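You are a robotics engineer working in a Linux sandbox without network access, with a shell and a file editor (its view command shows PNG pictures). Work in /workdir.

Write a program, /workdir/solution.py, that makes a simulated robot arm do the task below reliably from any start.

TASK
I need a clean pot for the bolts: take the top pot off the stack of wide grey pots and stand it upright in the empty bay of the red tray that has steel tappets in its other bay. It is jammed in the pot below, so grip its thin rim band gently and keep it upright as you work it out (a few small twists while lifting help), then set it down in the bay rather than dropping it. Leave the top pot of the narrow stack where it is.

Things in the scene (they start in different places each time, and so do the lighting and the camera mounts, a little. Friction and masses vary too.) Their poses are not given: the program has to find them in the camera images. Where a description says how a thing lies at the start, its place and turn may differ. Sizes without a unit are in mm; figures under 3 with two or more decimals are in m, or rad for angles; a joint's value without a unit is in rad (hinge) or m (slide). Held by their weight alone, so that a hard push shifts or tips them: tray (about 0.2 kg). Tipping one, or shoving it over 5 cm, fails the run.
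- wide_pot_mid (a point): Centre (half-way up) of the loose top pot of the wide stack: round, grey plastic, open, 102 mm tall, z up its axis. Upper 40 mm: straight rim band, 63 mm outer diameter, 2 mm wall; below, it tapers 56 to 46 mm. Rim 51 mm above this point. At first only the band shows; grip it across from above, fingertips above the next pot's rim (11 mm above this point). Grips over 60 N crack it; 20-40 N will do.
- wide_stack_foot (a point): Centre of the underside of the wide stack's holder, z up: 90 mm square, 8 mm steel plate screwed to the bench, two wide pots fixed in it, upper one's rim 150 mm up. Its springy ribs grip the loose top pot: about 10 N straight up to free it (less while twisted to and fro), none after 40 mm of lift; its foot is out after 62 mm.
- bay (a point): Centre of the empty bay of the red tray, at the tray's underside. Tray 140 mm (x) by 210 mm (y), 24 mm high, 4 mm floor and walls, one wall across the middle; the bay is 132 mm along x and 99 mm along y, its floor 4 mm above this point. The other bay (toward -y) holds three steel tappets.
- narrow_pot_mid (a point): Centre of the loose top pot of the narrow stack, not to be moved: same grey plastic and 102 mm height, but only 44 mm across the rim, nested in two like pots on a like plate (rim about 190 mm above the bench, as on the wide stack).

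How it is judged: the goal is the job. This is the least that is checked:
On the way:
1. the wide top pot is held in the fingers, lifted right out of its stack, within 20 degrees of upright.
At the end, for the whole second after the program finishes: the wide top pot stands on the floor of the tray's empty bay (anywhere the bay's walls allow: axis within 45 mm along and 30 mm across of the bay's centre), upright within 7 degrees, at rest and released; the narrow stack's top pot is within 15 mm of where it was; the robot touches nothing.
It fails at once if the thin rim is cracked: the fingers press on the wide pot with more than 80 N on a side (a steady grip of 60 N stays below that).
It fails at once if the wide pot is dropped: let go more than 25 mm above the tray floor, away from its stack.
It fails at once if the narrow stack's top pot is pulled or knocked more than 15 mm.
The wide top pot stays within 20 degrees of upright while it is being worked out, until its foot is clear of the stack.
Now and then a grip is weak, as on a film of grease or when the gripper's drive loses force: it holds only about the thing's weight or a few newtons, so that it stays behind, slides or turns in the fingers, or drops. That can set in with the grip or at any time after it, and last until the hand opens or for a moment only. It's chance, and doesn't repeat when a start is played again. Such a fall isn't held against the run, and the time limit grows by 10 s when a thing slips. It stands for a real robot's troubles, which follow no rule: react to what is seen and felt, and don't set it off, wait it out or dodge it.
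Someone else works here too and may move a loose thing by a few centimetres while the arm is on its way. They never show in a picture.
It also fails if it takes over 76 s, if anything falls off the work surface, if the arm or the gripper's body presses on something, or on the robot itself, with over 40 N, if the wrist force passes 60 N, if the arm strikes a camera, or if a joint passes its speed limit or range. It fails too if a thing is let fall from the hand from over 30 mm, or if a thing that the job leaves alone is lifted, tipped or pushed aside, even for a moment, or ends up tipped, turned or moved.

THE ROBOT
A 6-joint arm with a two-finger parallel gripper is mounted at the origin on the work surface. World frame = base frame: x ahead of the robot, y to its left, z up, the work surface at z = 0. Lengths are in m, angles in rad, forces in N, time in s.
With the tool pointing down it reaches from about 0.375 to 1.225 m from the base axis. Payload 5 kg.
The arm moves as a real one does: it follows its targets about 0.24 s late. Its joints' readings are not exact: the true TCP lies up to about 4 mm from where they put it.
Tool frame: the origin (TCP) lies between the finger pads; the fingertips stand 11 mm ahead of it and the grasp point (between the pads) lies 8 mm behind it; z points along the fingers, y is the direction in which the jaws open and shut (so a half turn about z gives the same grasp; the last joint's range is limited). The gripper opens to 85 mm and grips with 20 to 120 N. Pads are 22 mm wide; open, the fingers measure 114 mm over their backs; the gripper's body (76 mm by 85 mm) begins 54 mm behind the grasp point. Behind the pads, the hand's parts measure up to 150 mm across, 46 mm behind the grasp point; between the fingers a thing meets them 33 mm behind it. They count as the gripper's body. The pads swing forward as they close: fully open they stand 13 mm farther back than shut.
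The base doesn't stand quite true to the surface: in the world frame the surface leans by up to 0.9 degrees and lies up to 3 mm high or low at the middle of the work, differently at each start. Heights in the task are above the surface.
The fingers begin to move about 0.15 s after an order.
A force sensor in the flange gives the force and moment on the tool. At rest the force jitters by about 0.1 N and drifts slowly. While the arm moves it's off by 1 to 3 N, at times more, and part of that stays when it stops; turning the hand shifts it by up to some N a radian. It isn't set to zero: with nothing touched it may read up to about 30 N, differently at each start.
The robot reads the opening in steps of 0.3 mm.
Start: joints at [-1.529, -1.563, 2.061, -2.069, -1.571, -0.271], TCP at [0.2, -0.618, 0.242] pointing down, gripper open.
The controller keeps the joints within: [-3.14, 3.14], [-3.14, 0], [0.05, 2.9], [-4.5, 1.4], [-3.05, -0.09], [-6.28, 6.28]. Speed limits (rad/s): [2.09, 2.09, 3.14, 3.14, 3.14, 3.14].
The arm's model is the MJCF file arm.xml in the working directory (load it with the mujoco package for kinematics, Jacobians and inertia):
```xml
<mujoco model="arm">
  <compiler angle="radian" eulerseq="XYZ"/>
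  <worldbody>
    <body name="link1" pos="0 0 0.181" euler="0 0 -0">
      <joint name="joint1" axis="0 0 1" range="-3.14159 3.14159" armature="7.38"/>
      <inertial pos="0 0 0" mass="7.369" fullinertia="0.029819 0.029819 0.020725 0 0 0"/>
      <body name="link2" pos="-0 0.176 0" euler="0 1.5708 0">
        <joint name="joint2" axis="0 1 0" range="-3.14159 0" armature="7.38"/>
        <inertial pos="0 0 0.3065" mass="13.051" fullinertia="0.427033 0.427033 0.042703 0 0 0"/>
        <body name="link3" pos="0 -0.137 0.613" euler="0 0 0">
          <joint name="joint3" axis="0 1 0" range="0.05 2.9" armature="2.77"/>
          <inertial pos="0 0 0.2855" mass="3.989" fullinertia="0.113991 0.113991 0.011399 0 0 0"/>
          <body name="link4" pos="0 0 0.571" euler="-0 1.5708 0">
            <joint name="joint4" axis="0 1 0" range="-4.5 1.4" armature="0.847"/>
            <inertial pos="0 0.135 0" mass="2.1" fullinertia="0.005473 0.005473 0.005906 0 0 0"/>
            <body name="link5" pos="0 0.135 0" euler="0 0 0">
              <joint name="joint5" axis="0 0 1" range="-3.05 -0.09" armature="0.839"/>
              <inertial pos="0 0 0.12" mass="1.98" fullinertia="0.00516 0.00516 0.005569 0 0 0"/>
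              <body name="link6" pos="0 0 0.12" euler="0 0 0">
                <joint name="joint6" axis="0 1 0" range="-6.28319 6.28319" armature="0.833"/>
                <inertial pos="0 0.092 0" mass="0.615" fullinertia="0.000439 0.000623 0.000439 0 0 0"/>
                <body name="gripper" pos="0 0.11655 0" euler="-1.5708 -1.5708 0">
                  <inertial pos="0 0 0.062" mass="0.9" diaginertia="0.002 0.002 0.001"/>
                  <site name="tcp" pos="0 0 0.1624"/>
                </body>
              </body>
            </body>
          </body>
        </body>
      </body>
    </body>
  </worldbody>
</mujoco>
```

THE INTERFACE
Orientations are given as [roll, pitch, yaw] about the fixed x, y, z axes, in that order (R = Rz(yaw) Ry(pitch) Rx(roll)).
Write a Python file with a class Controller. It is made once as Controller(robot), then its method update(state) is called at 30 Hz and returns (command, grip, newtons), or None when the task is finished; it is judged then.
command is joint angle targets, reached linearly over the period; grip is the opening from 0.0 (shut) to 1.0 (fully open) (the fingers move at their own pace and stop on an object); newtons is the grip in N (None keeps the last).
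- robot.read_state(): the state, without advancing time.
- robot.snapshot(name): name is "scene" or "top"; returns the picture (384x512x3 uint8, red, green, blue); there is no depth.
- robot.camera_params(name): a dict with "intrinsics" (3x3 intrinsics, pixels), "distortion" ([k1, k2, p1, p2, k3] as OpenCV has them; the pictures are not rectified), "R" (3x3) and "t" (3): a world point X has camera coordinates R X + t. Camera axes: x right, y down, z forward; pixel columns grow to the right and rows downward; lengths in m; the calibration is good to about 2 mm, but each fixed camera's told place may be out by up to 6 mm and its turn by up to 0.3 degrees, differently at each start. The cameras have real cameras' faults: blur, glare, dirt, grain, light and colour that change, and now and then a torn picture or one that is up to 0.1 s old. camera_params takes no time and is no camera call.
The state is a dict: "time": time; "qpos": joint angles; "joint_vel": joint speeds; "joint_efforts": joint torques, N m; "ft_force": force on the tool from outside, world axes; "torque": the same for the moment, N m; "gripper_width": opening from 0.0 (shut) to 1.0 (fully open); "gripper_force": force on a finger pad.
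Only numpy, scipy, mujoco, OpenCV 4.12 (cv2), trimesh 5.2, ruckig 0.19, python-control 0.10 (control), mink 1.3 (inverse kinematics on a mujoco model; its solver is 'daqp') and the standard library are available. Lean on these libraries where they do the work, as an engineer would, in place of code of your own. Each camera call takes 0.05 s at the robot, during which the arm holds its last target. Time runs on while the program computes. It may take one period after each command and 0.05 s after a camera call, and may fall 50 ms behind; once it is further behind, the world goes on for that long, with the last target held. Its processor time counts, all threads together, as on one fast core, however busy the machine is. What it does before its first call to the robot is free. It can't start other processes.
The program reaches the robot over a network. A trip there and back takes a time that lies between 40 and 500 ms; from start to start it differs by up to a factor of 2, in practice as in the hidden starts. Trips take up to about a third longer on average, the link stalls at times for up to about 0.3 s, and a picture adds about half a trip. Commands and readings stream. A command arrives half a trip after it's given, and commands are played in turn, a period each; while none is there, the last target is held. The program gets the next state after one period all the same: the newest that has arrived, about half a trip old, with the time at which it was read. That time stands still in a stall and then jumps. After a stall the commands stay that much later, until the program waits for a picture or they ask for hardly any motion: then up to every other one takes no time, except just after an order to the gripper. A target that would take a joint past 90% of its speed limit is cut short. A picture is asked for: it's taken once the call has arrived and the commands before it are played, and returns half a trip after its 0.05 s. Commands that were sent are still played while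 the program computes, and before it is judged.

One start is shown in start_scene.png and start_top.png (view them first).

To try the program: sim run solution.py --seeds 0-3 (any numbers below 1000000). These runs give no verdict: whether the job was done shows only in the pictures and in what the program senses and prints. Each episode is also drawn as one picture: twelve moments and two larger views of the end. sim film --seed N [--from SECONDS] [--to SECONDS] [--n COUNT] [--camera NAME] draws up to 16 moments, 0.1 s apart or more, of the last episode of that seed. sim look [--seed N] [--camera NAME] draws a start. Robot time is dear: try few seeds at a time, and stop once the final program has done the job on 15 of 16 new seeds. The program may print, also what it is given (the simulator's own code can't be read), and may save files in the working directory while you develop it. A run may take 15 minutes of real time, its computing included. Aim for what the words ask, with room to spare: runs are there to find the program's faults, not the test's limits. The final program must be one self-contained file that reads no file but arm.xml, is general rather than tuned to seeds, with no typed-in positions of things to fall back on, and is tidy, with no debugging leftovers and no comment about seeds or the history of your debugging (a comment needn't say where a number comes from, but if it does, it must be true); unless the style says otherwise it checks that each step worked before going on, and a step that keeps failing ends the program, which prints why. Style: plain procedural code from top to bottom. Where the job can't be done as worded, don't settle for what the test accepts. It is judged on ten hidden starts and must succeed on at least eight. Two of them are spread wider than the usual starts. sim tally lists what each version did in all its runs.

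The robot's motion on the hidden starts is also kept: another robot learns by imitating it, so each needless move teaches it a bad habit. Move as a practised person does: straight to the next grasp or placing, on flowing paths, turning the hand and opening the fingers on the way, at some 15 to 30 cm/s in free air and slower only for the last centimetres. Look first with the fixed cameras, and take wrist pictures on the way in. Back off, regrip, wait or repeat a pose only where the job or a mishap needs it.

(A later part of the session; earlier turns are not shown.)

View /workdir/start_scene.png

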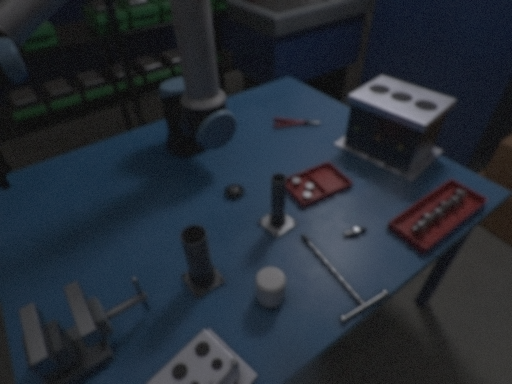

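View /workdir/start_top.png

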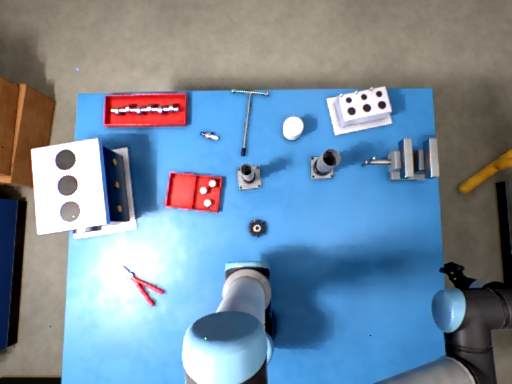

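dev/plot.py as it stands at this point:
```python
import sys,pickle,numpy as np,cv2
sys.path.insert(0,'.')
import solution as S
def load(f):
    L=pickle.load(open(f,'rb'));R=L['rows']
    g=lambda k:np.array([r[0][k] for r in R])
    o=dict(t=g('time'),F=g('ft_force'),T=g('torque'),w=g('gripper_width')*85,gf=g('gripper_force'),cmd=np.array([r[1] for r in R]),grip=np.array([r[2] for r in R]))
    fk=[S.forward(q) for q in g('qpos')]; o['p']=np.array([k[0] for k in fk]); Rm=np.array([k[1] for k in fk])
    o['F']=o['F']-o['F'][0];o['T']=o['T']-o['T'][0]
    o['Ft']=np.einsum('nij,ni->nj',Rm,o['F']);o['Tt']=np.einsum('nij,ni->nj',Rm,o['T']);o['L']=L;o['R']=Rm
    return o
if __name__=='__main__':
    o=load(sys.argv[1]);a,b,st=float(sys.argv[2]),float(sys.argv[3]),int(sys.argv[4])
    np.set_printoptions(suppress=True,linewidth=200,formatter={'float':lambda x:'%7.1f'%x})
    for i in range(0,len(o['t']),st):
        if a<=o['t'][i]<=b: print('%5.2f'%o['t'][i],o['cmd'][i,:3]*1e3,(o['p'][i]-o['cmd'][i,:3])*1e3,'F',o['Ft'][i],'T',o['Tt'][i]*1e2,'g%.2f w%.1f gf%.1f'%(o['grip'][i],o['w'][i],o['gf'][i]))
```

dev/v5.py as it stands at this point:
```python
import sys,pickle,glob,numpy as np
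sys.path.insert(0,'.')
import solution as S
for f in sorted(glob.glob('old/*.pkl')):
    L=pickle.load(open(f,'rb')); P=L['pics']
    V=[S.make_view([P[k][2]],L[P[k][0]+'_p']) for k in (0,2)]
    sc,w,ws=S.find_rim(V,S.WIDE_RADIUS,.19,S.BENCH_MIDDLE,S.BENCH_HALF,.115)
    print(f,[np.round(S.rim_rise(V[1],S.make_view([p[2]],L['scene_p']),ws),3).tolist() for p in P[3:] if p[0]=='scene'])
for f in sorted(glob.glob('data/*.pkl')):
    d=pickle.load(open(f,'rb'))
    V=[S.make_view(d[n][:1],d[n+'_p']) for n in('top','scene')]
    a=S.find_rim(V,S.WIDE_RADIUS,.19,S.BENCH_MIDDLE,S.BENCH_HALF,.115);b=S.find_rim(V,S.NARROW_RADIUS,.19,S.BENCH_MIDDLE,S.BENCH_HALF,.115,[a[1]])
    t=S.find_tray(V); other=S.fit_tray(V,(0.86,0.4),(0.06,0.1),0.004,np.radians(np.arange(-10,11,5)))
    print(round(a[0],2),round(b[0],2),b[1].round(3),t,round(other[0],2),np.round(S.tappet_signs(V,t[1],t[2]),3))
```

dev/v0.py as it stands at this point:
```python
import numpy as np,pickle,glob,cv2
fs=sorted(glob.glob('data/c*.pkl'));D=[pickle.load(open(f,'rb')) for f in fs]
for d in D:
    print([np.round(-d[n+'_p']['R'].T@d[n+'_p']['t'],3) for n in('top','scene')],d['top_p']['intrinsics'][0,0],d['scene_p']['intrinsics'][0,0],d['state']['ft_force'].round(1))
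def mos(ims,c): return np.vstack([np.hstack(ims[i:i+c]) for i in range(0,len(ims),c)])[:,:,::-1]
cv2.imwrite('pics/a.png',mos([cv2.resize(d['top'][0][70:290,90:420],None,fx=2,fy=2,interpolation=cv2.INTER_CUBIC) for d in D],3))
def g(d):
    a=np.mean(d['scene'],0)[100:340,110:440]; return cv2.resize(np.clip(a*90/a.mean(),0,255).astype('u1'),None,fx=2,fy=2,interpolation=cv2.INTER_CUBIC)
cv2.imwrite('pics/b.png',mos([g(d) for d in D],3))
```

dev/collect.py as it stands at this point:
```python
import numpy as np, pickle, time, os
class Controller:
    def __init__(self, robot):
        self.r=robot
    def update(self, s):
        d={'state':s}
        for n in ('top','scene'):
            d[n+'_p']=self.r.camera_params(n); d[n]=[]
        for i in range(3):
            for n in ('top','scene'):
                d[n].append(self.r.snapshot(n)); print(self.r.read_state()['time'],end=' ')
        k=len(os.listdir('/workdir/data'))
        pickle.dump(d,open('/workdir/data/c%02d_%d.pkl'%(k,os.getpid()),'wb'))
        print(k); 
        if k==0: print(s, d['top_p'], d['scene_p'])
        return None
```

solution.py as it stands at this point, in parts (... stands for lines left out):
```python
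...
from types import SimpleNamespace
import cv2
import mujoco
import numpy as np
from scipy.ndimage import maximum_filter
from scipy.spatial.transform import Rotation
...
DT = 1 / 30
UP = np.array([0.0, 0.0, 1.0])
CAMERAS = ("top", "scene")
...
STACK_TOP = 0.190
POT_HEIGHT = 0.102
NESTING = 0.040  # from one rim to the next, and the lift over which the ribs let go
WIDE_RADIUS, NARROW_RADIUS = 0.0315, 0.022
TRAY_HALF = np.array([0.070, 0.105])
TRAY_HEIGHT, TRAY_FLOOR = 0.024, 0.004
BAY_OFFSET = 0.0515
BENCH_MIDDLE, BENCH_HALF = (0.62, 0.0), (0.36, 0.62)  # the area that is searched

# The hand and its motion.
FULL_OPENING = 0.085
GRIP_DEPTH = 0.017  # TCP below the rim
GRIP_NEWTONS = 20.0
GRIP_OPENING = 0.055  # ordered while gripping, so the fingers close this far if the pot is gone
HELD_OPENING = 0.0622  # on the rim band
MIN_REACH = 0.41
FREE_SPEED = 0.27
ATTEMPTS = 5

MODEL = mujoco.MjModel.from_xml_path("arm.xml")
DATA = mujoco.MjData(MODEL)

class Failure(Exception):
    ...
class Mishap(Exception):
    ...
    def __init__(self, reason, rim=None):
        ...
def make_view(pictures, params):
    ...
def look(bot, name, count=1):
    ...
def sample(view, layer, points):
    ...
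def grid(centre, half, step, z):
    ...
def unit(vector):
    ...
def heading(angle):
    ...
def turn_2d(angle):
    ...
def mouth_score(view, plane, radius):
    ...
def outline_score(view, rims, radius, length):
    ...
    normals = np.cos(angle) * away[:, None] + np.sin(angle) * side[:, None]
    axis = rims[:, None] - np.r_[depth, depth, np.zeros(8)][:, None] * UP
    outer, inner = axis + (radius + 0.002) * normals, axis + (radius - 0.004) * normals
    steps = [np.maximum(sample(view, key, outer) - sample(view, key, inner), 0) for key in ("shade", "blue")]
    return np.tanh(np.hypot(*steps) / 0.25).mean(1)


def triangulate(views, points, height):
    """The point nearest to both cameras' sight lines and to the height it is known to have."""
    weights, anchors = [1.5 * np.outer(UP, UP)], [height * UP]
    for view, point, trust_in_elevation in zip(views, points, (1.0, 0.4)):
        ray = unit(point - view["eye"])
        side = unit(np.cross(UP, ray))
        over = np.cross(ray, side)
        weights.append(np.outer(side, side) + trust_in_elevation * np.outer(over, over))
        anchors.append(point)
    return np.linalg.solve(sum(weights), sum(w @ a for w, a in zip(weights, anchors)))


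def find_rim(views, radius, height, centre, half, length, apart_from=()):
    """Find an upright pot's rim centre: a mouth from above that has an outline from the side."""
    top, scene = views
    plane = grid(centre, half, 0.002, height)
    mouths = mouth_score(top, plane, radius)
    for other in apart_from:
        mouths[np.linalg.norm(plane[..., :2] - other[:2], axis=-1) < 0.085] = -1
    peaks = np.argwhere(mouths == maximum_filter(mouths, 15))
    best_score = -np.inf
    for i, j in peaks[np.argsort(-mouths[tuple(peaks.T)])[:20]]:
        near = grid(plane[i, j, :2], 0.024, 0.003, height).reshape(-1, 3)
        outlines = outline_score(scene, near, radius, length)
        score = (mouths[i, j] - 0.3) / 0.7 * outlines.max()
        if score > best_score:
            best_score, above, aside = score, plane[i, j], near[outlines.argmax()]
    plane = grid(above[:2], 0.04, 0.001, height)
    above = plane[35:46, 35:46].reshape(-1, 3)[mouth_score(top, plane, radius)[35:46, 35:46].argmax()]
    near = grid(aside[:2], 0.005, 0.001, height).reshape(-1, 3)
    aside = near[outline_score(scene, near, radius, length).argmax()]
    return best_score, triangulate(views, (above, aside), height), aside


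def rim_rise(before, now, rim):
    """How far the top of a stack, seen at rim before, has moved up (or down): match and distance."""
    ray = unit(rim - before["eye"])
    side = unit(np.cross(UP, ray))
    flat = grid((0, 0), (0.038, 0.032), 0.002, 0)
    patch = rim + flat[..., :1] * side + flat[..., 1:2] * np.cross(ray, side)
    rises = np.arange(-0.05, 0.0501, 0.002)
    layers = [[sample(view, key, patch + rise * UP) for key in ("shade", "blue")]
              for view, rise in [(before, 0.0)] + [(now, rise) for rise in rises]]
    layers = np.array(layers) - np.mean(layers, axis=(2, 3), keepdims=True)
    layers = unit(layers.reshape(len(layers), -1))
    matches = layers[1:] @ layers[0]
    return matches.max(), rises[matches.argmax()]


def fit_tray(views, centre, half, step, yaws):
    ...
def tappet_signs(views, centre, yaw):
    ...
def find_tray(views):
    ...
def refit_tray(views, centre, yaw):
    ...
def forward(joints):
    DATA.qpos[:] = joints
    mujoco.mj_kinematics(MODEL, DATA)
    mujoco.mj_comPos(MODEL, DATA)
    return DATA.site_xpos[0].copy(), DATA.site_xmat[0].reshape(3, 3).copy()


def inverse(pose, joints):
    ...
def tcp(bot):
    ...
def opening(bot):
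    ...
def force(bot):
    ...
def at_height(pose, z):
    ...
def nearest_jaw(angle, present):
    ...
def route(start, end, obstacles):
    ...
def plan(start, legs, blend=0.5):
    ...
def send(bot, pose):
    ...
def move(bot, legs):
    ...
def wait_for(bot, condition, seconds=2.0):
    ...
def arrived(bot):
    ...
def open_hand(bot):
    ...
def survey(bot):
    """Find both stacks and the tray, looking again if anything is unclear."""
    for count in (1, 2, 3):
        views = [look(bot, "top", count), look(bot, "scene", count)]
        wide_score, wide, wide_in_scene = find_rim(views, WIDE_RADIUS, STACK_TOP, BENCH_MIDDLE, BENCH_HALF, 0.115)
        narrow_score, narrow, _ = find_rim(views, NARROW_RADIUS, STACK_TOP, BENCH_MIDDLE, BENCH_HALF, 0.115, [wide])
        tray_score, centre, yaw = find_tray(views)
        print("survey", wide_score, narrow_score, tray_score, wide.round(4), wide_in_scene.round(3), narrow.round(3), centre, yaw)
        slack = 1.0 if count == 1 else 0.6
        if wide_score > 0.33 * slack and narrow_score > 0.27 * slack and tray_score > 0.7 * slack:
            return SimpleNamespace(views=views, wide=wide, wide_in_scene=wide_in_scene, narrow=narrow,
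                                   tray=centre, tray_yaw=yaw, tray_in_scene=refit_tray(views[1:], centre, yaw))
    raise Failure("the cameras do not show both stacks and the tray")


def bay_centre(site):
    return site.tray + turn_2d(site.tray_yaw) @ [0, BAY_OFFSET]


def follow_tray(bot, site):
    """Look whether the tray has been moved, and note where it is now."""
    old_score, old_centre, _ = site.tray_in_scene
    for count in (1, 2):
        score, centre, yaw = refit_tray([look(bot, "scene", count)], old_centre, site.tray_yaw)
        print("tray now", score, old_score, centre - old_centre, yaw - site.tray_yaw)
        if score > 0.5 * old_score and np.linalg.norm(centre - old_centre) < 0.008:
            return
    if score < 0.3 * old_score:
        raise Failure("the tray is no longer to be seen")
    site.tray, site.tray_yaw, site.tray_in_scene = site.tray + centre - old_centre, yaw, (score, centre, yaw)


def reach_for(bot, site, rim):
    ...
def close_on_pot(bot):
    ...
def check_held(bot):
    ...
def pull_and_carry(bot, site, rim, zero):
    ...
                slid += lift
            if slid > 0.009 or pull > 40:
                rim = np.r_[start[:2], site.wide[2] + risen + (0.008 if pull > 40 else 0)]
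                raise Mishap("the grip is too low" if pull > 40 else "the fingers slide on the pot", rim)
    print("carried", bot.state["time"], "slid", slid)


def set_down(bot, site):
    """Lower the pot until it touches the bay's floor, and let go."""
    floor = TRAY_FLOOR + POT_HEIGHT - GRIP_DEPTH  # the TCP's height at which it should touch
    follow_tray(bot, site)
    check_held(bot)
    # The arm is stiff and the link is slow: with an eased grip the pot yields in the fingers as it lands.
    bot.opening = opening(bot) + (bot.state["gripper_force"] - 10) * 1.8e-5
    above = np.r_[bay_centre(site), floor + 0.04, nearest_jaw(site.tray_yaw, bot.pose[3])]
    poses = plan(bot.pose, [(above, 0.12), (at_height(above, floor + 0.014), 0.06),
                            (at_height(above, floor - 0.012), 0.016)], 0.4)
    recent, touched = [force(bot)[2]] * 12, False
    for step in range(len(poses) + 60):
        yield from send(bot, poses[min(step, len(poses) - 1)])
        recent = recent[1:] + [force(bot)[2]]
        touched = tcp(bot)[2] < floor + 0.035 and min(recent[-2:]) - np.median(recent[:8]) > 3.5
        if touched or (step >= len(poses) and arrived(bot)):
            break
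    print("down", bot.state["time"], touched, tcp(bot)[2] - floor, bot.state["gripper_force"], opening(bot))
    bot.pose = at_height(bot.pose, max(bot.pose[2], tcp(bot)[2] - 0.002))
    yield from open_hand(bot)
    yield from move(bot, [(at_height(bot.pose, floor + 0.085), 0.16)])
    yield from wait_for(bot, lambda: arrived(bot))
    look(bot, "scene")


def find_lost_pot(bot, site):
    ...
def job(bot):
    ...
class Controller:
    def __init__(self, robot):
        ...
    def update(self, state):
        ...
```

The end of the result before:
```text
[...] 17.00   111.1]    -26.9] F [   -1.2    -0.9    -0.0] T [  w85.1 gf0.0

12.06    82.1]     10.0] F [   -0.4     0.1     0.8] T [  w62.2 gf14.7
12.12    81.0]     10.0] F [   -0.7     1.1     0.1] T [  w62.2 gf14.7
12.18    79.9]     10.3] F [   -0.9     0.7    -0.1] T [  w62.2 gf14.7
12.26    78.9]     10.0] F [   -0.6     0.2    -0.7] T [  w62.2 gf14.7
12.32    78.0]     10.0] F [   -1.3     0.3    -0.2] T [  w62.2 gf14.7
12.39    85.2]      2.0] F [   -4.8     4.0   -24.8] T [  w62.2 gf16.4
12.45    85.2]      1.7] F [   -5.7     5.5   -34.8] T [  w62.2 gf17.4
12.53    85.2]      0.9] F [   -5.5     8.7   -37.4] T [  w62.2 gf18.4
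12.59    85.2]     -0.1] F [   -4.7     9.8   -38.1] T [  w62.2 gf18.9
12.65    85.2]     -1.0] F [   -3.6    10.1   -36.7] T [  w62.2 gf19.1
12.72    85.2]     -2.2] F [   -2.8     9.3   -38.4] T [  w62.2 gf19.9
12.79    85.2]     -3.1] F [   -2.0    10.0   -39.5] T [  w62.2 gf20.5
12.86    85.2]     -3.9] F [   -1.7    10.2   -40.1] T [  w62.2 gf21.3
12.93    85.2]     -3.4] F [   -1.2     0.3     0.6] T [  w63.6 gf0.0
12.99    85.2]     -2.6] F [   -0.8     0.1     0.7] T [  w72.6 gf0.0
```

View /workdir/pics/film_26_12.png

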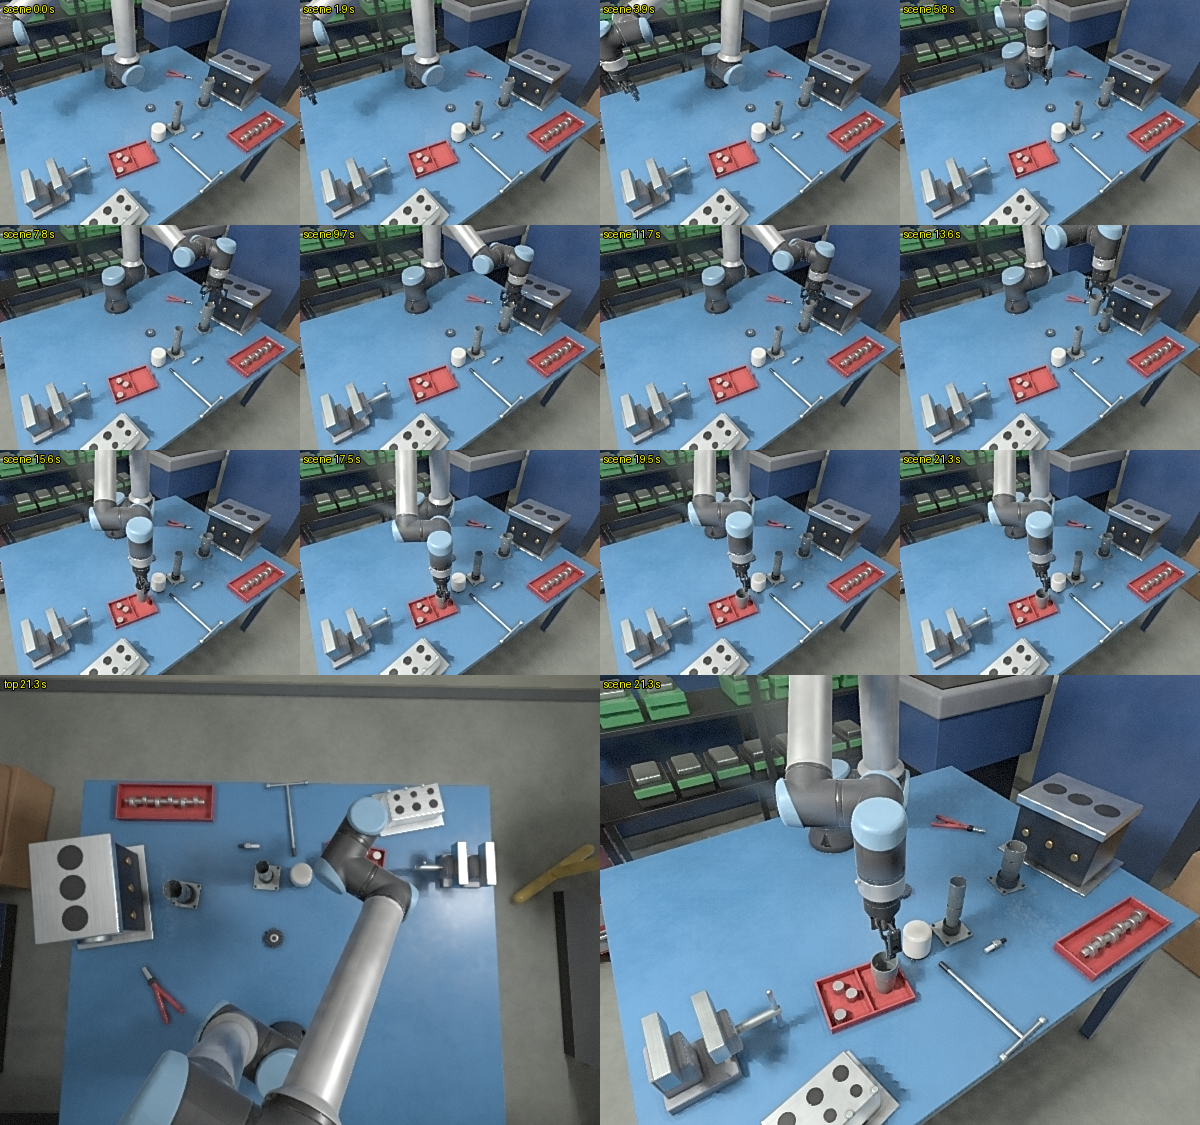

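```bash
cd /workdir; mv logs/* old; cat > dev/v6.py <<'E'
import sys,pickle,glob,numpy as np
sys.path.insert(0,'.');sys.path.insert(0,'dev')
import solution as S
from plot import load
keep={}
T=S.triangulate
def tri(v,p,h): keep['p']=p; return T(v,p,h)
S.triangulate=tri
rows=[]
for f in sorted(glob.glob('old/*.pkl')+glob.glob('logs/*.pkl')):
    o=load(f);L=o['L']; P=[p for p in L['pics'] if p[4]==0]
    V=[S.make_view([p[2] for p in P if p[0]==n],L[n+'_p']) for n in S.CAMERAS]
    sc,w,ws=S.find_rim(V,S.WIDE_RADIUS,.19,S.BENCH_MIDDLE,S.BENCH_HALF,.115)
    k=np.where((o['gf']>5)&(o['p'][:,2]>0.178))[0]
    if not len(k): continue
    k=k[0]; ac=S.heading(o['cmd'][np.argmax(o['gf']>1),3]); p=o['p'][k]
    ac*=-np.sign(ac[1])
    rows.append([w[0],w[1],*[(p-q)@ac*1e3 for q in (*keep['p'],w)],sc])
rows=np.array(sorted(rows,key=lambda r:r[1]));np.set_printoptions(suppress=True);print(rows.round(2)); print(rows[:,2:5].std(0),rows[:,2:5].mean(0))
for c in (2,3,4):
    A=np.c_[rows[:,1],np.ones(len(rows))];x=np.linalg.lstsq(A,rows[:,c])[0];print(x,(A@x-rows[:,c]).std())
E
python dev/v6.py
```

```text
[[ 0.55 -0.4  -2.72 -0.38 -1.65  0.62]
 [ 0.53 -0.35  1.24 -4.19 -1.57  0.86]
 [ 0.5  -0.31 -2.58 -5.68 -4.39  0.55]
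 [ 0.37 -0.25 -6.47 -2.03 -4.36  0.65]
 [ 0.58 -0.24  3.79 -4.73 -0.74  0.53]
 [ 0.53  0.07 -1.67  0.88 -0.32  0.66]
 [ 0.59  0.13 -0.61 -2.72 -1.58  0.58]
 [ 0.58  0.23  5.73 -2.02  1.68  0.57]
 [ 0.42  0.24  1.93  3.17  2.53  0.53]
 [ 0.58  0.31  2.16  8.42  5.66  0.48]
 [ 0.45  0.32  8.21  0.    3.76  0.65]
 [ 0.62  0.33  9.62  6.31  7.81  0.35]
 [ 0.53  0.36  1.29  5.42  3.46  0.24]
 [ 0.44  0.37 11.8   0.48  5.85  0.46]]
[4.96563289 4.12823117 3.69033222] [2.26613534 0.20957512 1.15262153]
[11.40932035  1.62535499] 3.7210943622348673
[10.08382012 -0.35676131] 2.932128898486751
[10.89175512  0.54090913] 1.9406652781178448
```

```bash
cd /workdir; cat >> dev/v6.py <<'E'
eye=np.array([1.14,-0.48]); sg=S.unit(rows[:,:2]-eye); ac=np.c_[-sg[:,1],sg[:,0]]; ac*=-np.sign(ac[:,1:])
rad=S.unit(rows[:,:2]); tan=np.c_[-rad[:,1],rad[:,0]]
for A in (np.c_[(rad*ac).sum(1),(tan*ac).sum(1)],np.c_[(rad*ac).sum(1)],ac):
    x=np.linalg.lstsq(A,rows[:,4])[0];print(x,np.sqrt(((A@x-rows[:,4])**2).mean()))
E
python dev/v6.py | tail -3
sed -i 's/for i in range(3)/for i in range(1)/; s/; print(self.r.read_state.*$//; /if k==0/d' dev/collect.py; sim run dev/collect.py --seeds 100-119 | grep -c ran
cat > dev/v7.py <<'E'
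import sys,pickle,glob,numpy as np,cv2
sys.path.insert(0,'.')
import solution as S
sets=[]
for f in sorted(glob.glob('data/*.pkl')):
    d=pickle.load(open(f,'rb')); sets.append((f,[(d[n][0],d[n+'_p']) for n in S.CAMERAS]))
for f in sorted(glob.glob('old/2180[89]*.pkl')+glob.glob('old/22*.pkl')):
    L=pickle.load(open(f,'rb')); sets.append((f,[([p[2] for p in L['pics'] if p[0]==n][0],L[n+'_p']) for n in S.CAMERAS]))
tiles=[]
for f,s in sets:
    V=[S.make_view([i],p) for i,p in s]
    F=lambda r,ap:S.find_rim(V,r,.19,S.BENCH_MIDDLE,S.BENCH_HALF,.115,ap)
    a=F(S.WIDE_RADIUS,[]);a2=F(S.WIDE_RADIUS,[a[1]]);b=F(S.NARROW_RADIUS,[a[1]]);b2=F(S.NARROW_RADIUS,[a[1],b[1]]);t=S.find_tray(V)
    print(len(tiles),'wide %.2f/%.2f narrow %.2f/%.2f tray %.2f'%(a[0],a2[0],b[0],b2[0],t[0]),a[1].round(3),a2[1].round(2),b[1].round(3),t[1].round(2),round(t[2],2))
    im=s[0][0].copy()
    for p,c in ((a[1],(0,255,0)),(b[1],(255,255,0)),(np.r_[t[1]+S.turn_2d(t[2])@[0,.0515],0],(0,0,0))):
        h=V[0]['P']@np.r_[p,1]; cv2.circle(im,tuple((h[:2]/h[2]).round().astype(int)),2,c,-1)
    tiles.append(im[90:270,100:420])
tiles=tiles[12:]; tiles+=[0*tiles[0]]*(-len(tiles)%5)
cv2.imwrite('pics/a.png',np.vstack([np.hstack(tiles[i:i+5]) for i in range(0,len(tiles),5)])[:,:,::-1])
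E
python dev/v7.py
```

View /workdir/pics/a.png

```text
[-3.9080256   2.23320379] 2.0413832883758753
[-3.78822731] 2.460796752620777
[-8.60017389  5.16572572] 2.1278345495591267
20
0 wide 0.62/0.23 narrow 0.70/0.26 tray 0.85 [ 0.55  -0.399  0.189] [ 0.56 -0.05  0.19] [ 0.582 -0.047  0.189] [0.49 0.33] 0.03
1 wide 0.35/0.22 narrow 0.67/0.32 tray 0.86 [0.624 0.328 0.19 ] [0.64 0.51 0.19] [ 0.438 -0.252  0.189] [ 0.54 -0.09] -0.19
2 wide 0.52/0.19 narrow 0.48/0.19 tray 0.81 [ 0.578 -0.242  0.187] [0.56 0.04 0.19] [0.581 0.041 0.187] [0.41 0.16] 0.23
3 wide 0.65/0.18 narrow 0.60/0.25 tray 0.76 [0.452 0.318 0.192] [0.84 0.25 0.19] [ 0.569 -0.002  0.191] [ 0.43 -0.34] -0.23
4 wide 0.59/0.17 narrow 0.67/0.16 tray 0.92 [0.587 0.125 0.189] [ 0.61 -0.57  0.19] [0.438 0.23  0.19 ] [ 0.47 -0.23] -0.1
5 wide 0.86/0.20 narrow 0.63/0.31 tray 0.78 [ 0.534 -0.355  0.19 ] [0.46 0.47 0.19] [0.482 0.29  0.19 ] [0.49 0.02] 0.17
6 wide 0.55/0.17 narrow 0.63/0.22 tray 0.83 [0.421 0.239 0.19 ] [ 0.67 -0.2   0.19] [0.606 0.039 0.189] [ 0.5  -0.17] -0.13
7 wide 0.66/0.21 narrow 0.37/0.28 tray 0.88 [0.529 0.069 0.189] [0.48 0.46 0.19] [0.561 0.328 0.191] [ 0.46 -0.34] -0.07
8 wide 0.57/0.16 narrow 0.73/0.24 tray 0.80 [0.578 0.228 0.19 ] [0.84 0.25 0.19] [ 0.616 -0.003  0.19 ] [ 0.45 -0.26] 0.13
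9 wide 0.65/0.25 narrow 0.38/0.27 tray 0.92 [ 0.375 -0.255  0.188] [ 0.54 -0.12  0.19] [0.542 0.297 0.188] [ 0.51 -0.07] 0.13
10 wide 0.48/0.21 narrow 0.76/0.33 tray 0.90 [0.579 0.31  0.188] [ 0.61 -0.02  0.19] [ 0.628 -0.02   0.189] [ 0.54 -0.2 ] -0.17
11 wide 0.55/0.14 narrow 0.28/0.15 tray 0.74 [ 0.501 -0.31   0.188] [ 0.59 -0.6   0.19] [0.416 0.345 0.188] [ 0.47 -0.12] -0.23
12 wide 0.56/0.24 narrow 0.46/0.30 tray 0.85 [ 0.511 -0.036  0.189] [0.49 0.47 0.19] [0.592 0.3   0.188] [ 0.41 -0.34] -0.23
13 wide 0.67/0.25 narrow 0.59/0.27 tray 0.77 [ 0.523 -0.24   0.19 ] [ 0.51 -0.01  0.19] [ 0.526 -0.005  0.19 ] [0.58 0.18] -0.1
14 wide 0.64/0.18 narrow 0.66/0.23 tray 0.82 [0.482 0.099 0.188] [0.83 0.26 0.19] [0.5   0.25  0.188] [ 0.45 -0.29] 0.17
15 wide 0.56/0.20 narrow 0.50/0.23 tray 0.94 [ 0.45  -0.335  0.189] [0.49 0.18 0.19] [0.491 0.194 0.188] [ 0.65 -0.09] -0.03
16 wide 0.67/0.20 narrow 0.68/0.28 tray 0.93 [ 0.626 -0.041  0.19 ] [0.64 0.51 0.19] [0.573 0.225 0.191] [ 0.43 -0.32] 0.0
17 wide 0.73/0.19 narrow 0.61/0.25 tray 0.90 [ 0.616 -0.22   0.188] [ 0.49 -0.04  0.19] [0.492 0.242 0.188] [0.54 0.05] 0.07
18 wide 0.53/0.21 narrow 0.67/0.25 tray 0.89 [0.485 0.238 0.187] [0.47 0.47 0.19] [ 0.591 -0.011  0.188] [ 0.53 -0.21] 0.13
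19 wide 0.50/0.14 narrow 0.54/0.21 tray 0.69 [0.583 0.096 0.19 ] [ 0.5  -0.32  0.19] [ 0.491 -0.321  0.19 ] [0.38 0.17] 0.0
20 wide 0.57/0.17 narrow 0.52/0.24 tray 0.88 [0.494 0.175 0.19 ] [0.64 0.51 0.19] [0.583 0.001 0.19 ] [ 0.45 -0.36] -0.07
21 wide 0.58/0.12 narrow 0.44/0.19 tray 0.80 [0.59  0.052 0.188] [0.47 0.47 0.19] [0.446 0.324 0.187] [ 0.54 -0.27] 0.0
22 wide 0.50/0.19 narrow 0.56/0.32 tray 0.85 [0.495 0.012 0.19 ] [0.64 0.5  0.19] [0.503 0.245 0.189] [ 0.36 -0.36] 0.07
23 wide 0.64/0.16 narrow 0.54/0.19 tray 0.70 [ 0.658 -0.058  0.19 ] [0.54 0.24 0.19] [0.534 0.242 0.189] [ 0.5  -0.29] -0.07
24 wide 0.57/0.20 narrow 0.51/0.21 tray 0.82 [ 0.392 -0.193  0.189] [0.48 0.47 0.19] [0.404 0.342 0.188] [0.45 0.11] -0.23
25 wide 0.55/0.12 narrow 0.59/0.20 tray 0.79 [ 0.344 -0.387  0.188] [0.57 0.25 0.19] [ 0.563 -0.015  0.188] [0.53 0.35] 0.17
26 wide 0.70/0.16 narrow 0.70/0.27 tray 0.88 [ 0.668 -0.111  0.19 ] [0.43 0.48 0.19] [ 0.546 -0.353  0.191] [0.58 0.19] 0.1
27 wide 0.86/0.30 narrow 0.61/0.31 tray 0.75 [ 0.503 -0.274  0.19 ] [ 0.54 -0.03  0.19] [ 0.55  -0.021  0.19 ] [0.5  0.29] 0.03
28 wide 0.61/0.25 narrow 0.74/0.19 tray 0.91 [0.374 0.281 0.189] [0.51 0.01 0.19] [0.517 0.013 0.189] [ 0.4  -0.39] 0.23
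29 wide 0.54/0.17 narrow 0.53/0.19 tray 0.92 [ 0.456 -0.361  0.188] [0.84 0.25 0.19] [0.384 0.346 0.189] [ 0.55 -0.07] 0.23
30 wide 0.42/0.20 narrow 0.31/0.24 tray 0.80 [ 0.517 -0.117  0.189] [0.5  0.03 0.19] [0.507 0.029 0.189] [0.31 0.27] -0.23
31 wide 0.43/0.23 narrow 0.61/0.28 tray 0.84 [0.403 0.363 0.192] [0.44 0.47 0.19] [ 0.435 -0.301  0.189] [ 0.61 -0.02] -0.07
32 wide 0.23/0.16 narrow 0.48/0.27 tray 0.94 [0.529 0.358 0.19 ] [0.84 0.25 0.18] [0.592 0.075 0.189] [ 0.64 -0.23] -0.17
33 wide 0.46/0.29 narrow 0.75/0.21 tray 0.86 [0.444 0.372 0.19 ] [0.61 0.02 0.19] [0.624 0.029 0.19 ] [ 0.57 -0.23] -0.13
```

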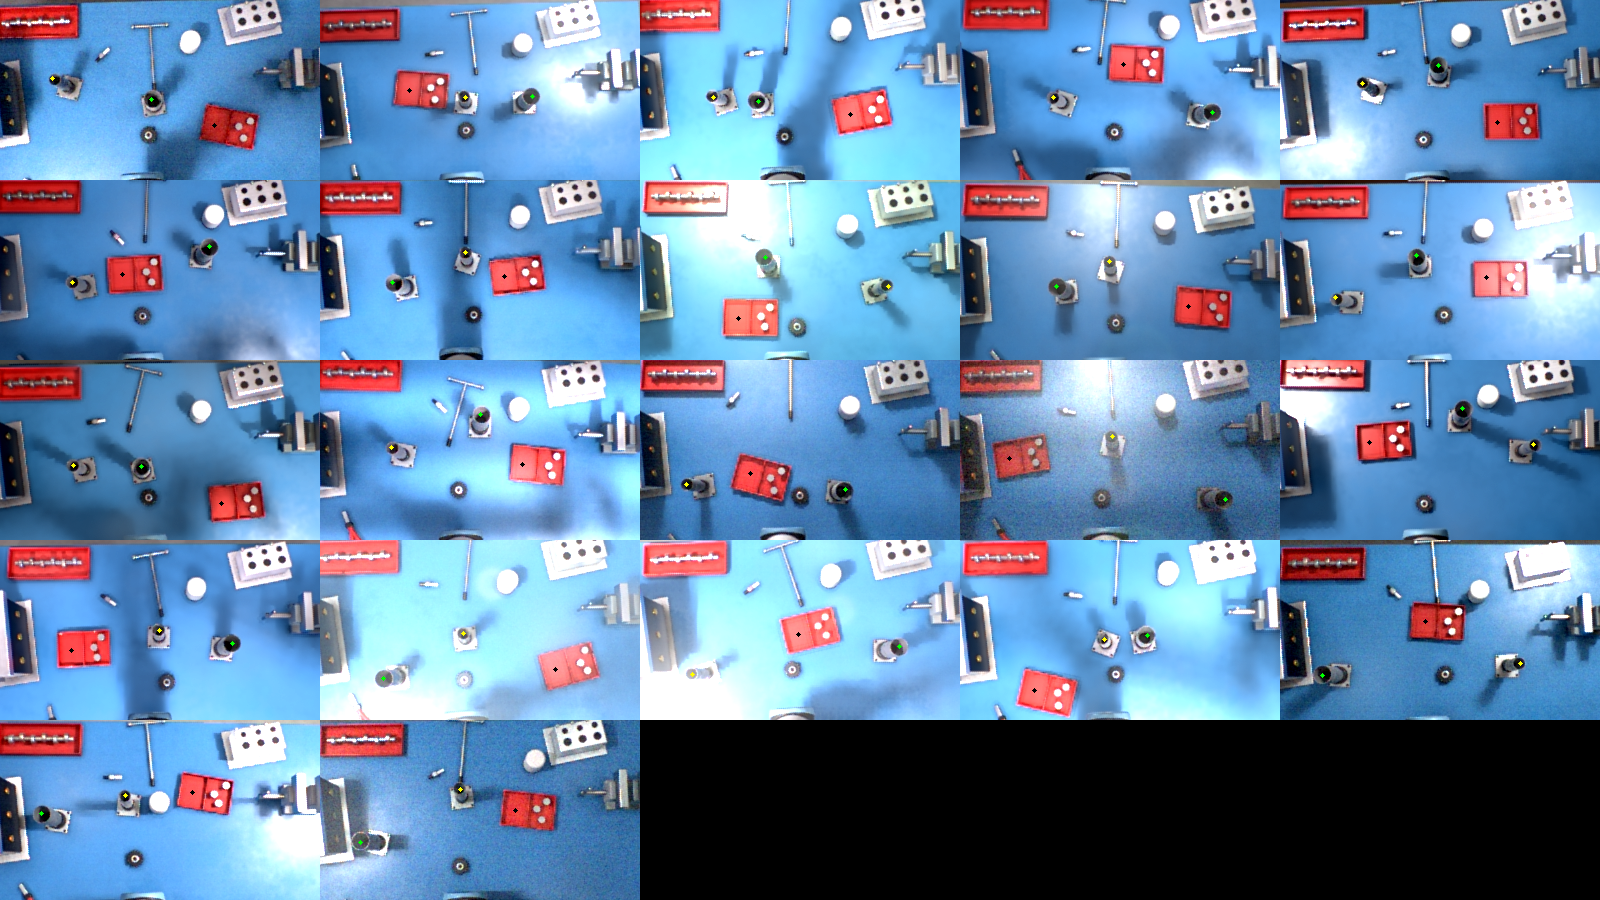

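```bash
cd /workdir; python - <<'E'
s=open('solution.py').read()
s=s.replace("(0.62, 0.0), (0.36, 0.62)","(0.60, 0.0), (0.38, 0.62)")
s=s.replace('''def triangulate(''','''def plate_score(view, rim):
    """How well a grey plate on the blue bench fits at the foot of a stack (up to 1)."""
    toward = view["eye"] - rim
    angles = np.arctan2(toward[1], toward[0]) + np.linspace(-1.9, 1.9, 16)
    rays = np.array([heading(angle) for angle in angles])
    inner, outer = sample(view, "blue", rim * [1, 1, 0] + np.array([0.038 * rays, 0.075 * rays]))
    return np.tanh(np.maximum(outer - inner, 0) / 0.2).mean()


def triangulate(''')
s=s.replace('''        score = (mouths[i, j] - 0.3) / 0.7 * outlines.max()
''','''        plate = min(1, plate_score(top, plane[i, j]) + plate_score(scene, near[outlines.argmax()]))
        score = (mouths[i, j] - 0.3) / 0.7 * outlines.max() * plate
''')
s=s.replace('''    return DATA.site_xpos[0].copy(), DATA''','''    position = DATA.site_xpos[0]
    outward = unit(position * [1, 1, 0])
    return position + TCP_ERROR[0] * outward + TCP_ERROR[1] * np.cross(UP, outward), DATA''')
s=s.replace('''MIN_REACH = ''','''TCP_ERROR = (0.0035, -0.0015)  # usual lead of the hand over its readings: outward, and round the base
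MIN_REACH = ''')
s=s.replace('''def set_down(''','''def ease_grip(bot):
    """Back the fingers off by fractions of a millimetre to a light hold; to be advanced once a period.

    The arm is stiff and the link is slow, so the pot has to yield in the fingers as it lands.
    """
    eased_from = level = bot.state["gripper_force"]
    bot.opening = opening(bot) + (level - 7) * 1.8e-5
    since = bot.state["time"]
    while True:
        yield
        pressure, time = bot.state["gripper_force"], bot.state["time"]
        if abs(pressure - level) > 0.5:
            level, since = pressure, time
        # The next step waits for the last one to show, or to have clearly done nothing.
        if pressure > 8.5 and time - since > (0.09 if pressure < eased_from - 1 else 1.5):
            bot.opening += min(pressure - 6, 14) * 3e-5
            eased_from, since = pressure, time


def set_down(''')
a=s.index("    follow_tray(bot, site)\n    check_held");b=s.index('    print("down"')
s=s[:a]+'''    easing = ease_grip(bot)
    next(easing)
    yield from send(bot, bot.pose)
    follow_tray(bot, site)
    above = np.r_[bay_centre(site), floor + 0.04, nearest_jaw(site.tray_yaw, bot.pose[3])]
    poses = plan(bot.pose, [(above, 0.12), (at_height(above, floor + 0.013), 0.06),
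                            (at_height(above, floor - 0.012), 0.016)], 0.4)
    recent, step, touched = [force(bot)[2]] * 12, 0, False
    for _ in range(round(10 / DT)):
        next(easing)
        firm = bot.state["gripper_force"] > 14
        step += 0.25 if firm and bot.pose[2] < floor + 0.011 else 1
        yield from send(bot, poses[min(int(step), len(poses) - 1)])
        check_held(bot)
        recent = recent[1:] + [force(bot)[2]]
        touched = tcp(bot)[2] < floor + 0.035 and min(recent[-2:]) - np.median(recent[:8]) > 3.5
        if touched or (step >= len(poses) and arrived(bot)):
            break
'''+s[b:]
s=s.replace("tcp(bot)[2] - 0.002))","tcp(bot)[2] - 0.001))")
open('solution.py','w').write(s)
E
python dev/v7.py | cut -c1-100
```

```text
0 wide 0.62/0.23 narrow 0.70/0.19 tray 0.85 [ 0.55  -0.399  0.189] [ 0.56 -0.05  0.19] [ 0.582 -0.04
1 wide 0.35/0.21 narrow 0.67/0.26 tray 0.86 [0.624 0.328 0.19 ] [ 0.43 -0.24  0.19] [ 0.438 -0.252  
2 wide 0.52/0.15 narrow 0.48/0.11 tray 0.81 [ 0.578 -0.242  0.187] [0.43 0.49 0.19] [0.581 0.041 0.1
3 wide 0.65/0.17 narrow 0.60/0.19 tray 0.76 [0.452 0.318 0.192] [ 0.55 -0.01  0.19] [ 0.569 -0.002  
4 wide 0.59/0.17 narrow 0.67/0.14 tray 0.92 [0.587 0.125 0.189] [ 0.61 -0.57  0.19] [0.438 0.23  0.1
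5 wide 0.86/0.18 narrow 0.63/0.24 tray 0.78 [ 0.534 -0.355  0.19 ] [0.84 0.38 0.19] [0.482 0.29  0.1
6 wide 0.55/0.16 narrow 0.63/0.17 tray 0.83 [0.421 0.239 0.19 ] [0.58 0.04 0.19] [0.606 0.039 0.189]
7 wide 0.66/0.21 narrow 0.37/0.15 tray 0.88 [0.529 0.069 0.189] [0.84 0.33 0.19] [0.561 0.328 0.191]
8 wide 0.57/0.13 narrow 0.73/0.20 tray 0.80 [0.578 0.228 0.19 ] [0.84 0.41 0.19] [ 0.616 -0.003  0.1
9 wide 0.65/0.25 narrow 0.38/0.25 tray 0.92 [ 0.375 -0.255  0.188] [ 0.54 -0.12  0.19] [0.542 0.297 
10 wide 0.48/0.20 narrow 0.76/0.21 tray 0.90 [0.579 0.31  0.188] [ 0.61 -0.02  0.19] [ 0.628 -0.02  
11 wide 0.55/0.10 narrow 0.28/0.15 tray 0.74 [ 0.501 -0.31   0.188] [ 0.5  -0.06  0.19] [0.416 0.345
12 wide 0.56/0.16 narrow 0.46/0.22 tray 0.85 [ 0.511 -0.036  0.189] [ 0.61 -0.58  0.19] [0.592 0.3  
13 wide 0.67/0.25 narrow 0.59/0.12 tray 0.77 [ 0.523 -0.24   0.19 ] [ 0.51 -0.01  0.19] [ 0.526 -0.0
14 wide 0.64/0.14 narrow 0.66/0.13 tray 0.82 [0.482 0.099 0.188] [0.84 0.51 0.19] [0.5   0.25  0.188
15 wide 0.56/0.20 narrow 0.50/0.21 tray 0.94 [ 0.45  -0.335  0.189] [0.49 0.18 0.19] [0.491 0.194 0.
16 wide 0.67/0.17 narrow 0.68/0.17 tray 0.93 [ 0.626 -0.041  0.19 ] [0.57 0.23 0.19] [0.573 0.225 0.
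17 wide 0.73/0.17 narrow 0.61/0.21 tray 0.90 [ 0.616 -0.22   0.188] [ 0.49 -0.04  0.19] [0.492 0.242
18 wide 0.53/0.19 narrow 0.67/0.13 tray 0.89 [0.485 0.238 0.187] [ 0.57 -0.01  0.19] [ 0.591 -0.011 
19 wide 0.50/0.14 narrow 0.54/0.13 tray 0.69 [0.583 0.096 0.19 ] [ 0.5  -0.32  0.19] [ 0.491 -0.321 
20 wide 0.57/0.13 narrow 0.52/0.15 tray 0.88 [0.494 0.175 0.19 ] [0.57 0.01 0.19] [0.583 0.001 0.19 
21 wide 0.58/0.08 narrow 0.44/0.12 tray 0.80 [0.59  0.052 0.188] [0.43 0.33 0.19] [0.446 0.324 0.187
22 wide 0.50/0.17 narrow 0.56/0.19 tray 0.85 [0.495 0.012 0.19 ] [ 0.62 -0.6   0.19] [0.503 0.245 0.
23 wide 0.64/0.16 narrow 0.54/0.09 tray 0.70 [ 0.658 -0.058  0.19 ] [0.54 0.24 0.19] [0.534 0.242 0.
24 wide 0.57/0.15 narrow 0.51/0.14 tray 0.82 [ 0.392 -0.193  0.189] [0.43 0.49 0.19] [0.404 0.342 0.
25 wide 0.55/0.11 narrow 0.59/0.14 tray 0.79 [ 0.344 -0.387  0.188] [0.57 0.25 0.19] [ 0.563 -0.015 
26 wide 0.70/0.14 narrow 0.70/0.23 tray 0.88 [ 0.668 -0.111  0.19 ] [ 0.62 -0.6   0.18] [ 0.546 -0.3
27 wide 0.86/0.30 narrow 0.61/0.21 tray 0.75 [ 0.503 -0.274  0.19 ] [ 0.54 -0.03  0.19] [ 0.55  -0.0
28 wide 0.61/0.25 narrow 0.74/0.10 tray 0.91 [0.374 0.281 0.189] [0.51 0.01 0.19] [0.517 0.013 0.189
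29 wide 0.54/0.16 narrow 0.53/0.18 tray 0.92 [ 0.456 -0.361  0.188] [ 0.57 -0.11  0.19] [0.384 0.346
30 wide 0.42/0.20 narrow 0.31/0.08 tray 0.80 [ 0.517 -0.117  0.189] [0.5  0.03 0.19] [0.507 0.029 0.
31 wide 0.43/0.21 narrow 0.61/0.20 tray 0.84 [0.403 0.363 0.192] [ 0.6  -0.57  0.19] [ 0.435 -0.301 
32 wide 0.23/0.10 narrow 0.48/0.13 tray 0.94 [0.529 0.358 0.19 ] [0.57 0.07 0.19] [0.592 0.075 0.189
33 wide 0.46/0.29 narrow 0.75/0.14 tray 0.86 [0.444 0.372 0.19 ] [0.61 0.02 0.19] [0.624 0.029 0.19
```

```bash
cd /workdir; python - <<'E'
s=open('solution.py').read()
s=s.replace('''def rim_rise(''','''def find_stacks(views):
    """Find the wide and the narrow stack. One can pass for the other, so either is tried first."""
    pairs = []
    for radii in ((WIDE_RADIUS, NARROW_RADIUS), (NARROW_RADIUS, WIDE_RADIUS)):
        first = find_rim(views, radii[0], STACK_TOP, BENCH_MIDDLE, BENCH_HALF, 0.115)
        second = find_rim(views, radii[1], STACK_TOP, BENCH_MIDDLE, BENCH_HALF, 0.115, [first[1]])
        pairs.append((first, second) if radii[0] == WIDE_RADIUS else (second, first))
    return max(pairs, key=lambda pair: pair[0][0] + pair[1][0])


def rim_rise(''')
a=s.index("        wide_score, wide, wide_in");b=s.index("        tray_score, centre")
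s=s[:a]+"        (wide_score, wide, wide_in_scene), (narrow_score, narrow, _) = find_stacks(views)\n"+s[b:]
s=s.replace("tray_score > 0.7 * slack","tray_score > 0.65 * slack")
open('solution.py','w').write(s)
E
cat solution.py dev/tail.py > dev/run.py; sim run dev/run.py --seeds 14-21 | grep -v drawn
```

```text
seed 14: ran (17.35 s, 0.34 s of it while the program computed)
  peaks (forces smoothed over 0.04 s; joint_speed as a share of its limit): {'wrist_N': 28.01, 'joint_speed': 0.3}
  printed:
    /workdir/logs/218326_20645.pkl
    survey 0.6060619 0.5851245 0.8548275 [ 0.5547 -0.3351  0.1899] [ 0.554 -0.336  0.19 ] [ 0.574 -0.008  0.189] [0.462 0.284] 0.2007128639793479
    closed 5.75 offset 0.0029568828774754197 0.06190468384074942 19.550932542333612
    carried 11.225 slid 0.0005211376227420572
    tray now 0.74163413 0.75957775 [3.88578059e-16 3.88578059e-16] 0.0
    down 13.7583 True -0.002313571385847951 8.338916208222145 0.062187353629976586
    Done: the pot stands in the bay.
seed 15: ran (21.16 s, 0.68 s of it while the program computed)
  peaks (forces smoothed over 0.04 s; joint_speed as a share of its limit): {'wrist_N': 21.21, 'joint_speed': 0.33}
  printed:
    /workdir/logs/218326_20648.pkl
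    survey 0.23660682 0.61447304 0.9048709 [0.4702 0.3778 0.1896] [0.473 0.374 0.19 ] [0.618 0.004 0.189] [ 0.408 -0.31 ] 0.2007128639793479
    survey 0.2399346 0.60905397 0.9053542 [0.4694 0.3765 0.1894] [0.474 0.368 0.19 ] [0.618 0.004 0.189] [ 0.408 -0.31 ] 0.2007128639793479
    closed 9.4667 offset -0.0013212029695957028 0.062187353629976586 20.43604292208329
    carried 14.7333 slid 0.00022617489046097838
    tray now 0.87914765 0.9324706 [2.00000000e-03 3.88578059e-16] -0.034906585039886584
    down 17.6 True -0.007560639120727158 7.944590375991538 0.062470023419203755
    Done: the pot stands in the bay.
seed 16: ran (20.68 s, 0.33 s of it while the program computed)
  peaks (forces smoothed over 0.04 s; joint_speed as a share of its limit): {'wrist_N': 57.1, 'joint_speed': 0.33}
  printed:
    /workdir/logs/218326_20651.pkl
    survey 0.33141455 0.5383299 0.8307342 [0.4633 0.2612 0.1889] [0.47  0.262 0.19 ] [ 0.557 -0.035  0.188] [ 0.35  -0.316] -0.09599310885968812
    closed 10.1667 offset -0.004907946396367047 0.06190468384074942 23.632387003744952
    carried 15.075 slid 0.000561844594513139
    tray now 0.90420604 0.9069506 [4.00000000e-03 3.88578059e-16] 0.0
    down 17.15 True 0.005087045119758243 6.724783726604073 0.062187353629976586
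    Done: the pot stands in the bay.
seed 17: ran (18.66 s, 0.33 s of it while the program computed)
  peaks (forces smoothed over 0.04 s; joint_speed as a share of its limit): {'wrist_N': 22.26, 'joint_speed': 0.32}
  printed:
    /workdir/logs/218326_20650.pkl
    survey 0.6374406 0.6254573 0.815787 [0.3972 0.2061 0.1884] [0.41  0.194 0.19 ] [0.571 0.005 0.188] [ 0.456 -0.438] 0.0
    closed 7.0583 offset -0.001107025059600586 0.06190468384074942 20.583493627491407
    carried 12.1667 slid 0.00034669019326385997
    tray now 0.7799005 0.7925025 [2.00000000e-03 3.88578059e-16] 0.0
    down 15.0083 True -0.0076773210024965455 6.7915632971562445 0.062187353629976586
    Done: the pot stands in the bay.
seed 18: ran (26.16 s, 0.34 s of it while the program computed)
  peaks (forces smoothed over 0.04 s; joint_speed as a share of its limit): {'wrist_N': 32.95, 'joint_speed': 0.25}
  printed:
    /workdir/logs/218352_21361.pkl
    survey 0.45926562 0.30031794 0.9346167 [ 0.4221 -0.2156  0.1884] [ 0.435 -0.22   0.19 ] [0.689 0.358 0.187] [0.682 0.076] -0.22689280275926282
    closed 6.275 offset 0.002230502986574706 0.06303536299765808 5.89526221652136
    At 7.4 s the fingers slide on the pot.
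    closed 10.325 offset 0.0004415826679674134 0.062187353629976586 22.568638309790003
    At 12.0 s the fingers slide on the pot.
    closed 14.925 offset 0.0 0.062187353629976586 25.786808850243688
    At 16.0 s the fingers slide on the pot.
    closed 18.9667 offset 0.0 0.062187353629976586 25.43365202844143
    At 20.1 s the fingers slide on the pot.
    closed 23.0 offset 0.0 0.062187353629976586 25.52254215523135
    At 24.1 s the fingers slide on the pot.
    Stopped: 5 attempts have failed.
seed 19: ran (20.89 s, 0.33 s of it while the program computed)
  peaks (forces smoothed over 0.04 s; joint_speed as a share of its limit): {'wrist_N': 24.89, 'joint_speed': 0.44}
  printed:
    /workdir/logs/218358_21599.pkl
    survey 0.6543699 0.3337773 0.6961085 [ 0.3882 -0.3347  0.1896] [ 0.387 -0.338  0.19 ] [0.543 0.035 0.187] [0.366 0.208] -0.19198621771937624
    closed 5.7167 offset 0.001804857498151624 0.06275269320843092 1.6781727646593936
    At 6.8 s the fingers slide on the pot.
    closed 9.6833 offset 0.0005811812366607882 0.06190468384074942 21.82877549668774
    carried 14.7833 slid 0.0002505656290226199
    tray now 0.7980464 0.7832468 [ 0.004 -0.002] -0.034906585039886584
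    down 17.1167 True 0.003385479846327033 8.925623511895537 0.062470023419203755
    Done: the pot stands in the bay.
seed 20: ran (17.46 s, 0.35 s of it while the program computed)
  peaks (forces smoothed over 0.04 s; joint_speed as a share of its limit): {'wrist_N': 41.37, 'joint_speed': 0.42}
  printed:
    /workdir/logs/218361_21697.pkl
    survey 0.6424078 0.6299561 0.89514965 [ 0.5345 -0.3928  0.1902] [ 0.536 -0.391  0.19 ] [0.501 0.214 0.188] [0.492 0.002] 0.0
    closed 6.2083 offset -0.0027752236723458945 0.06190468384074942 18.663093197975513
    carried 10.75 slid 0.00042645057681003906
    tray now 0.8631801 0.8802899 [ 0.002 -0.002] 0.0
    down 13.525 True -0.003063623037302954 6.708967167651281 0.062187353629976586
    Done: the pot stands in the bay.
seed 21: ran (21.77 s, 0.35 s of it while the program computed)
  peaks (forces smoothed over 0.04 s; joint_speed as a share of its limit): {'wrist_N': 23.01, 'joint_speed': 0.29}
  printed:
    /workdir/logs/218362_21793.pkl
    survey 0.56437445 0.2886989 0.8122478 [0.5711 0.1133 0.19  ] [0.571 0.107 0.19 ] [0.545 0.348 0.19 ] [ 0.436 -0.356] -0.19198621771937624
    closed 7.1583 offset 0.00040846505905167696 0.06190468384074942 22.54569412636556
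    At 8.3 s the fingers slide on the pot.
    closed 11.35 offset 0.0 0.06190468384074942 21.072907688552505
    carried 15.8583 slid 0.0003659208436665451
    tray now 0.8523684 0.868069 [4.00000000e-03 3.88578059e-16] -0.034906585039886584
    down 18.0667 True 0.00445374627281972 7.746331466512544 0.062470023419203755
    Done: the pot stands in the bay.
8 run
```

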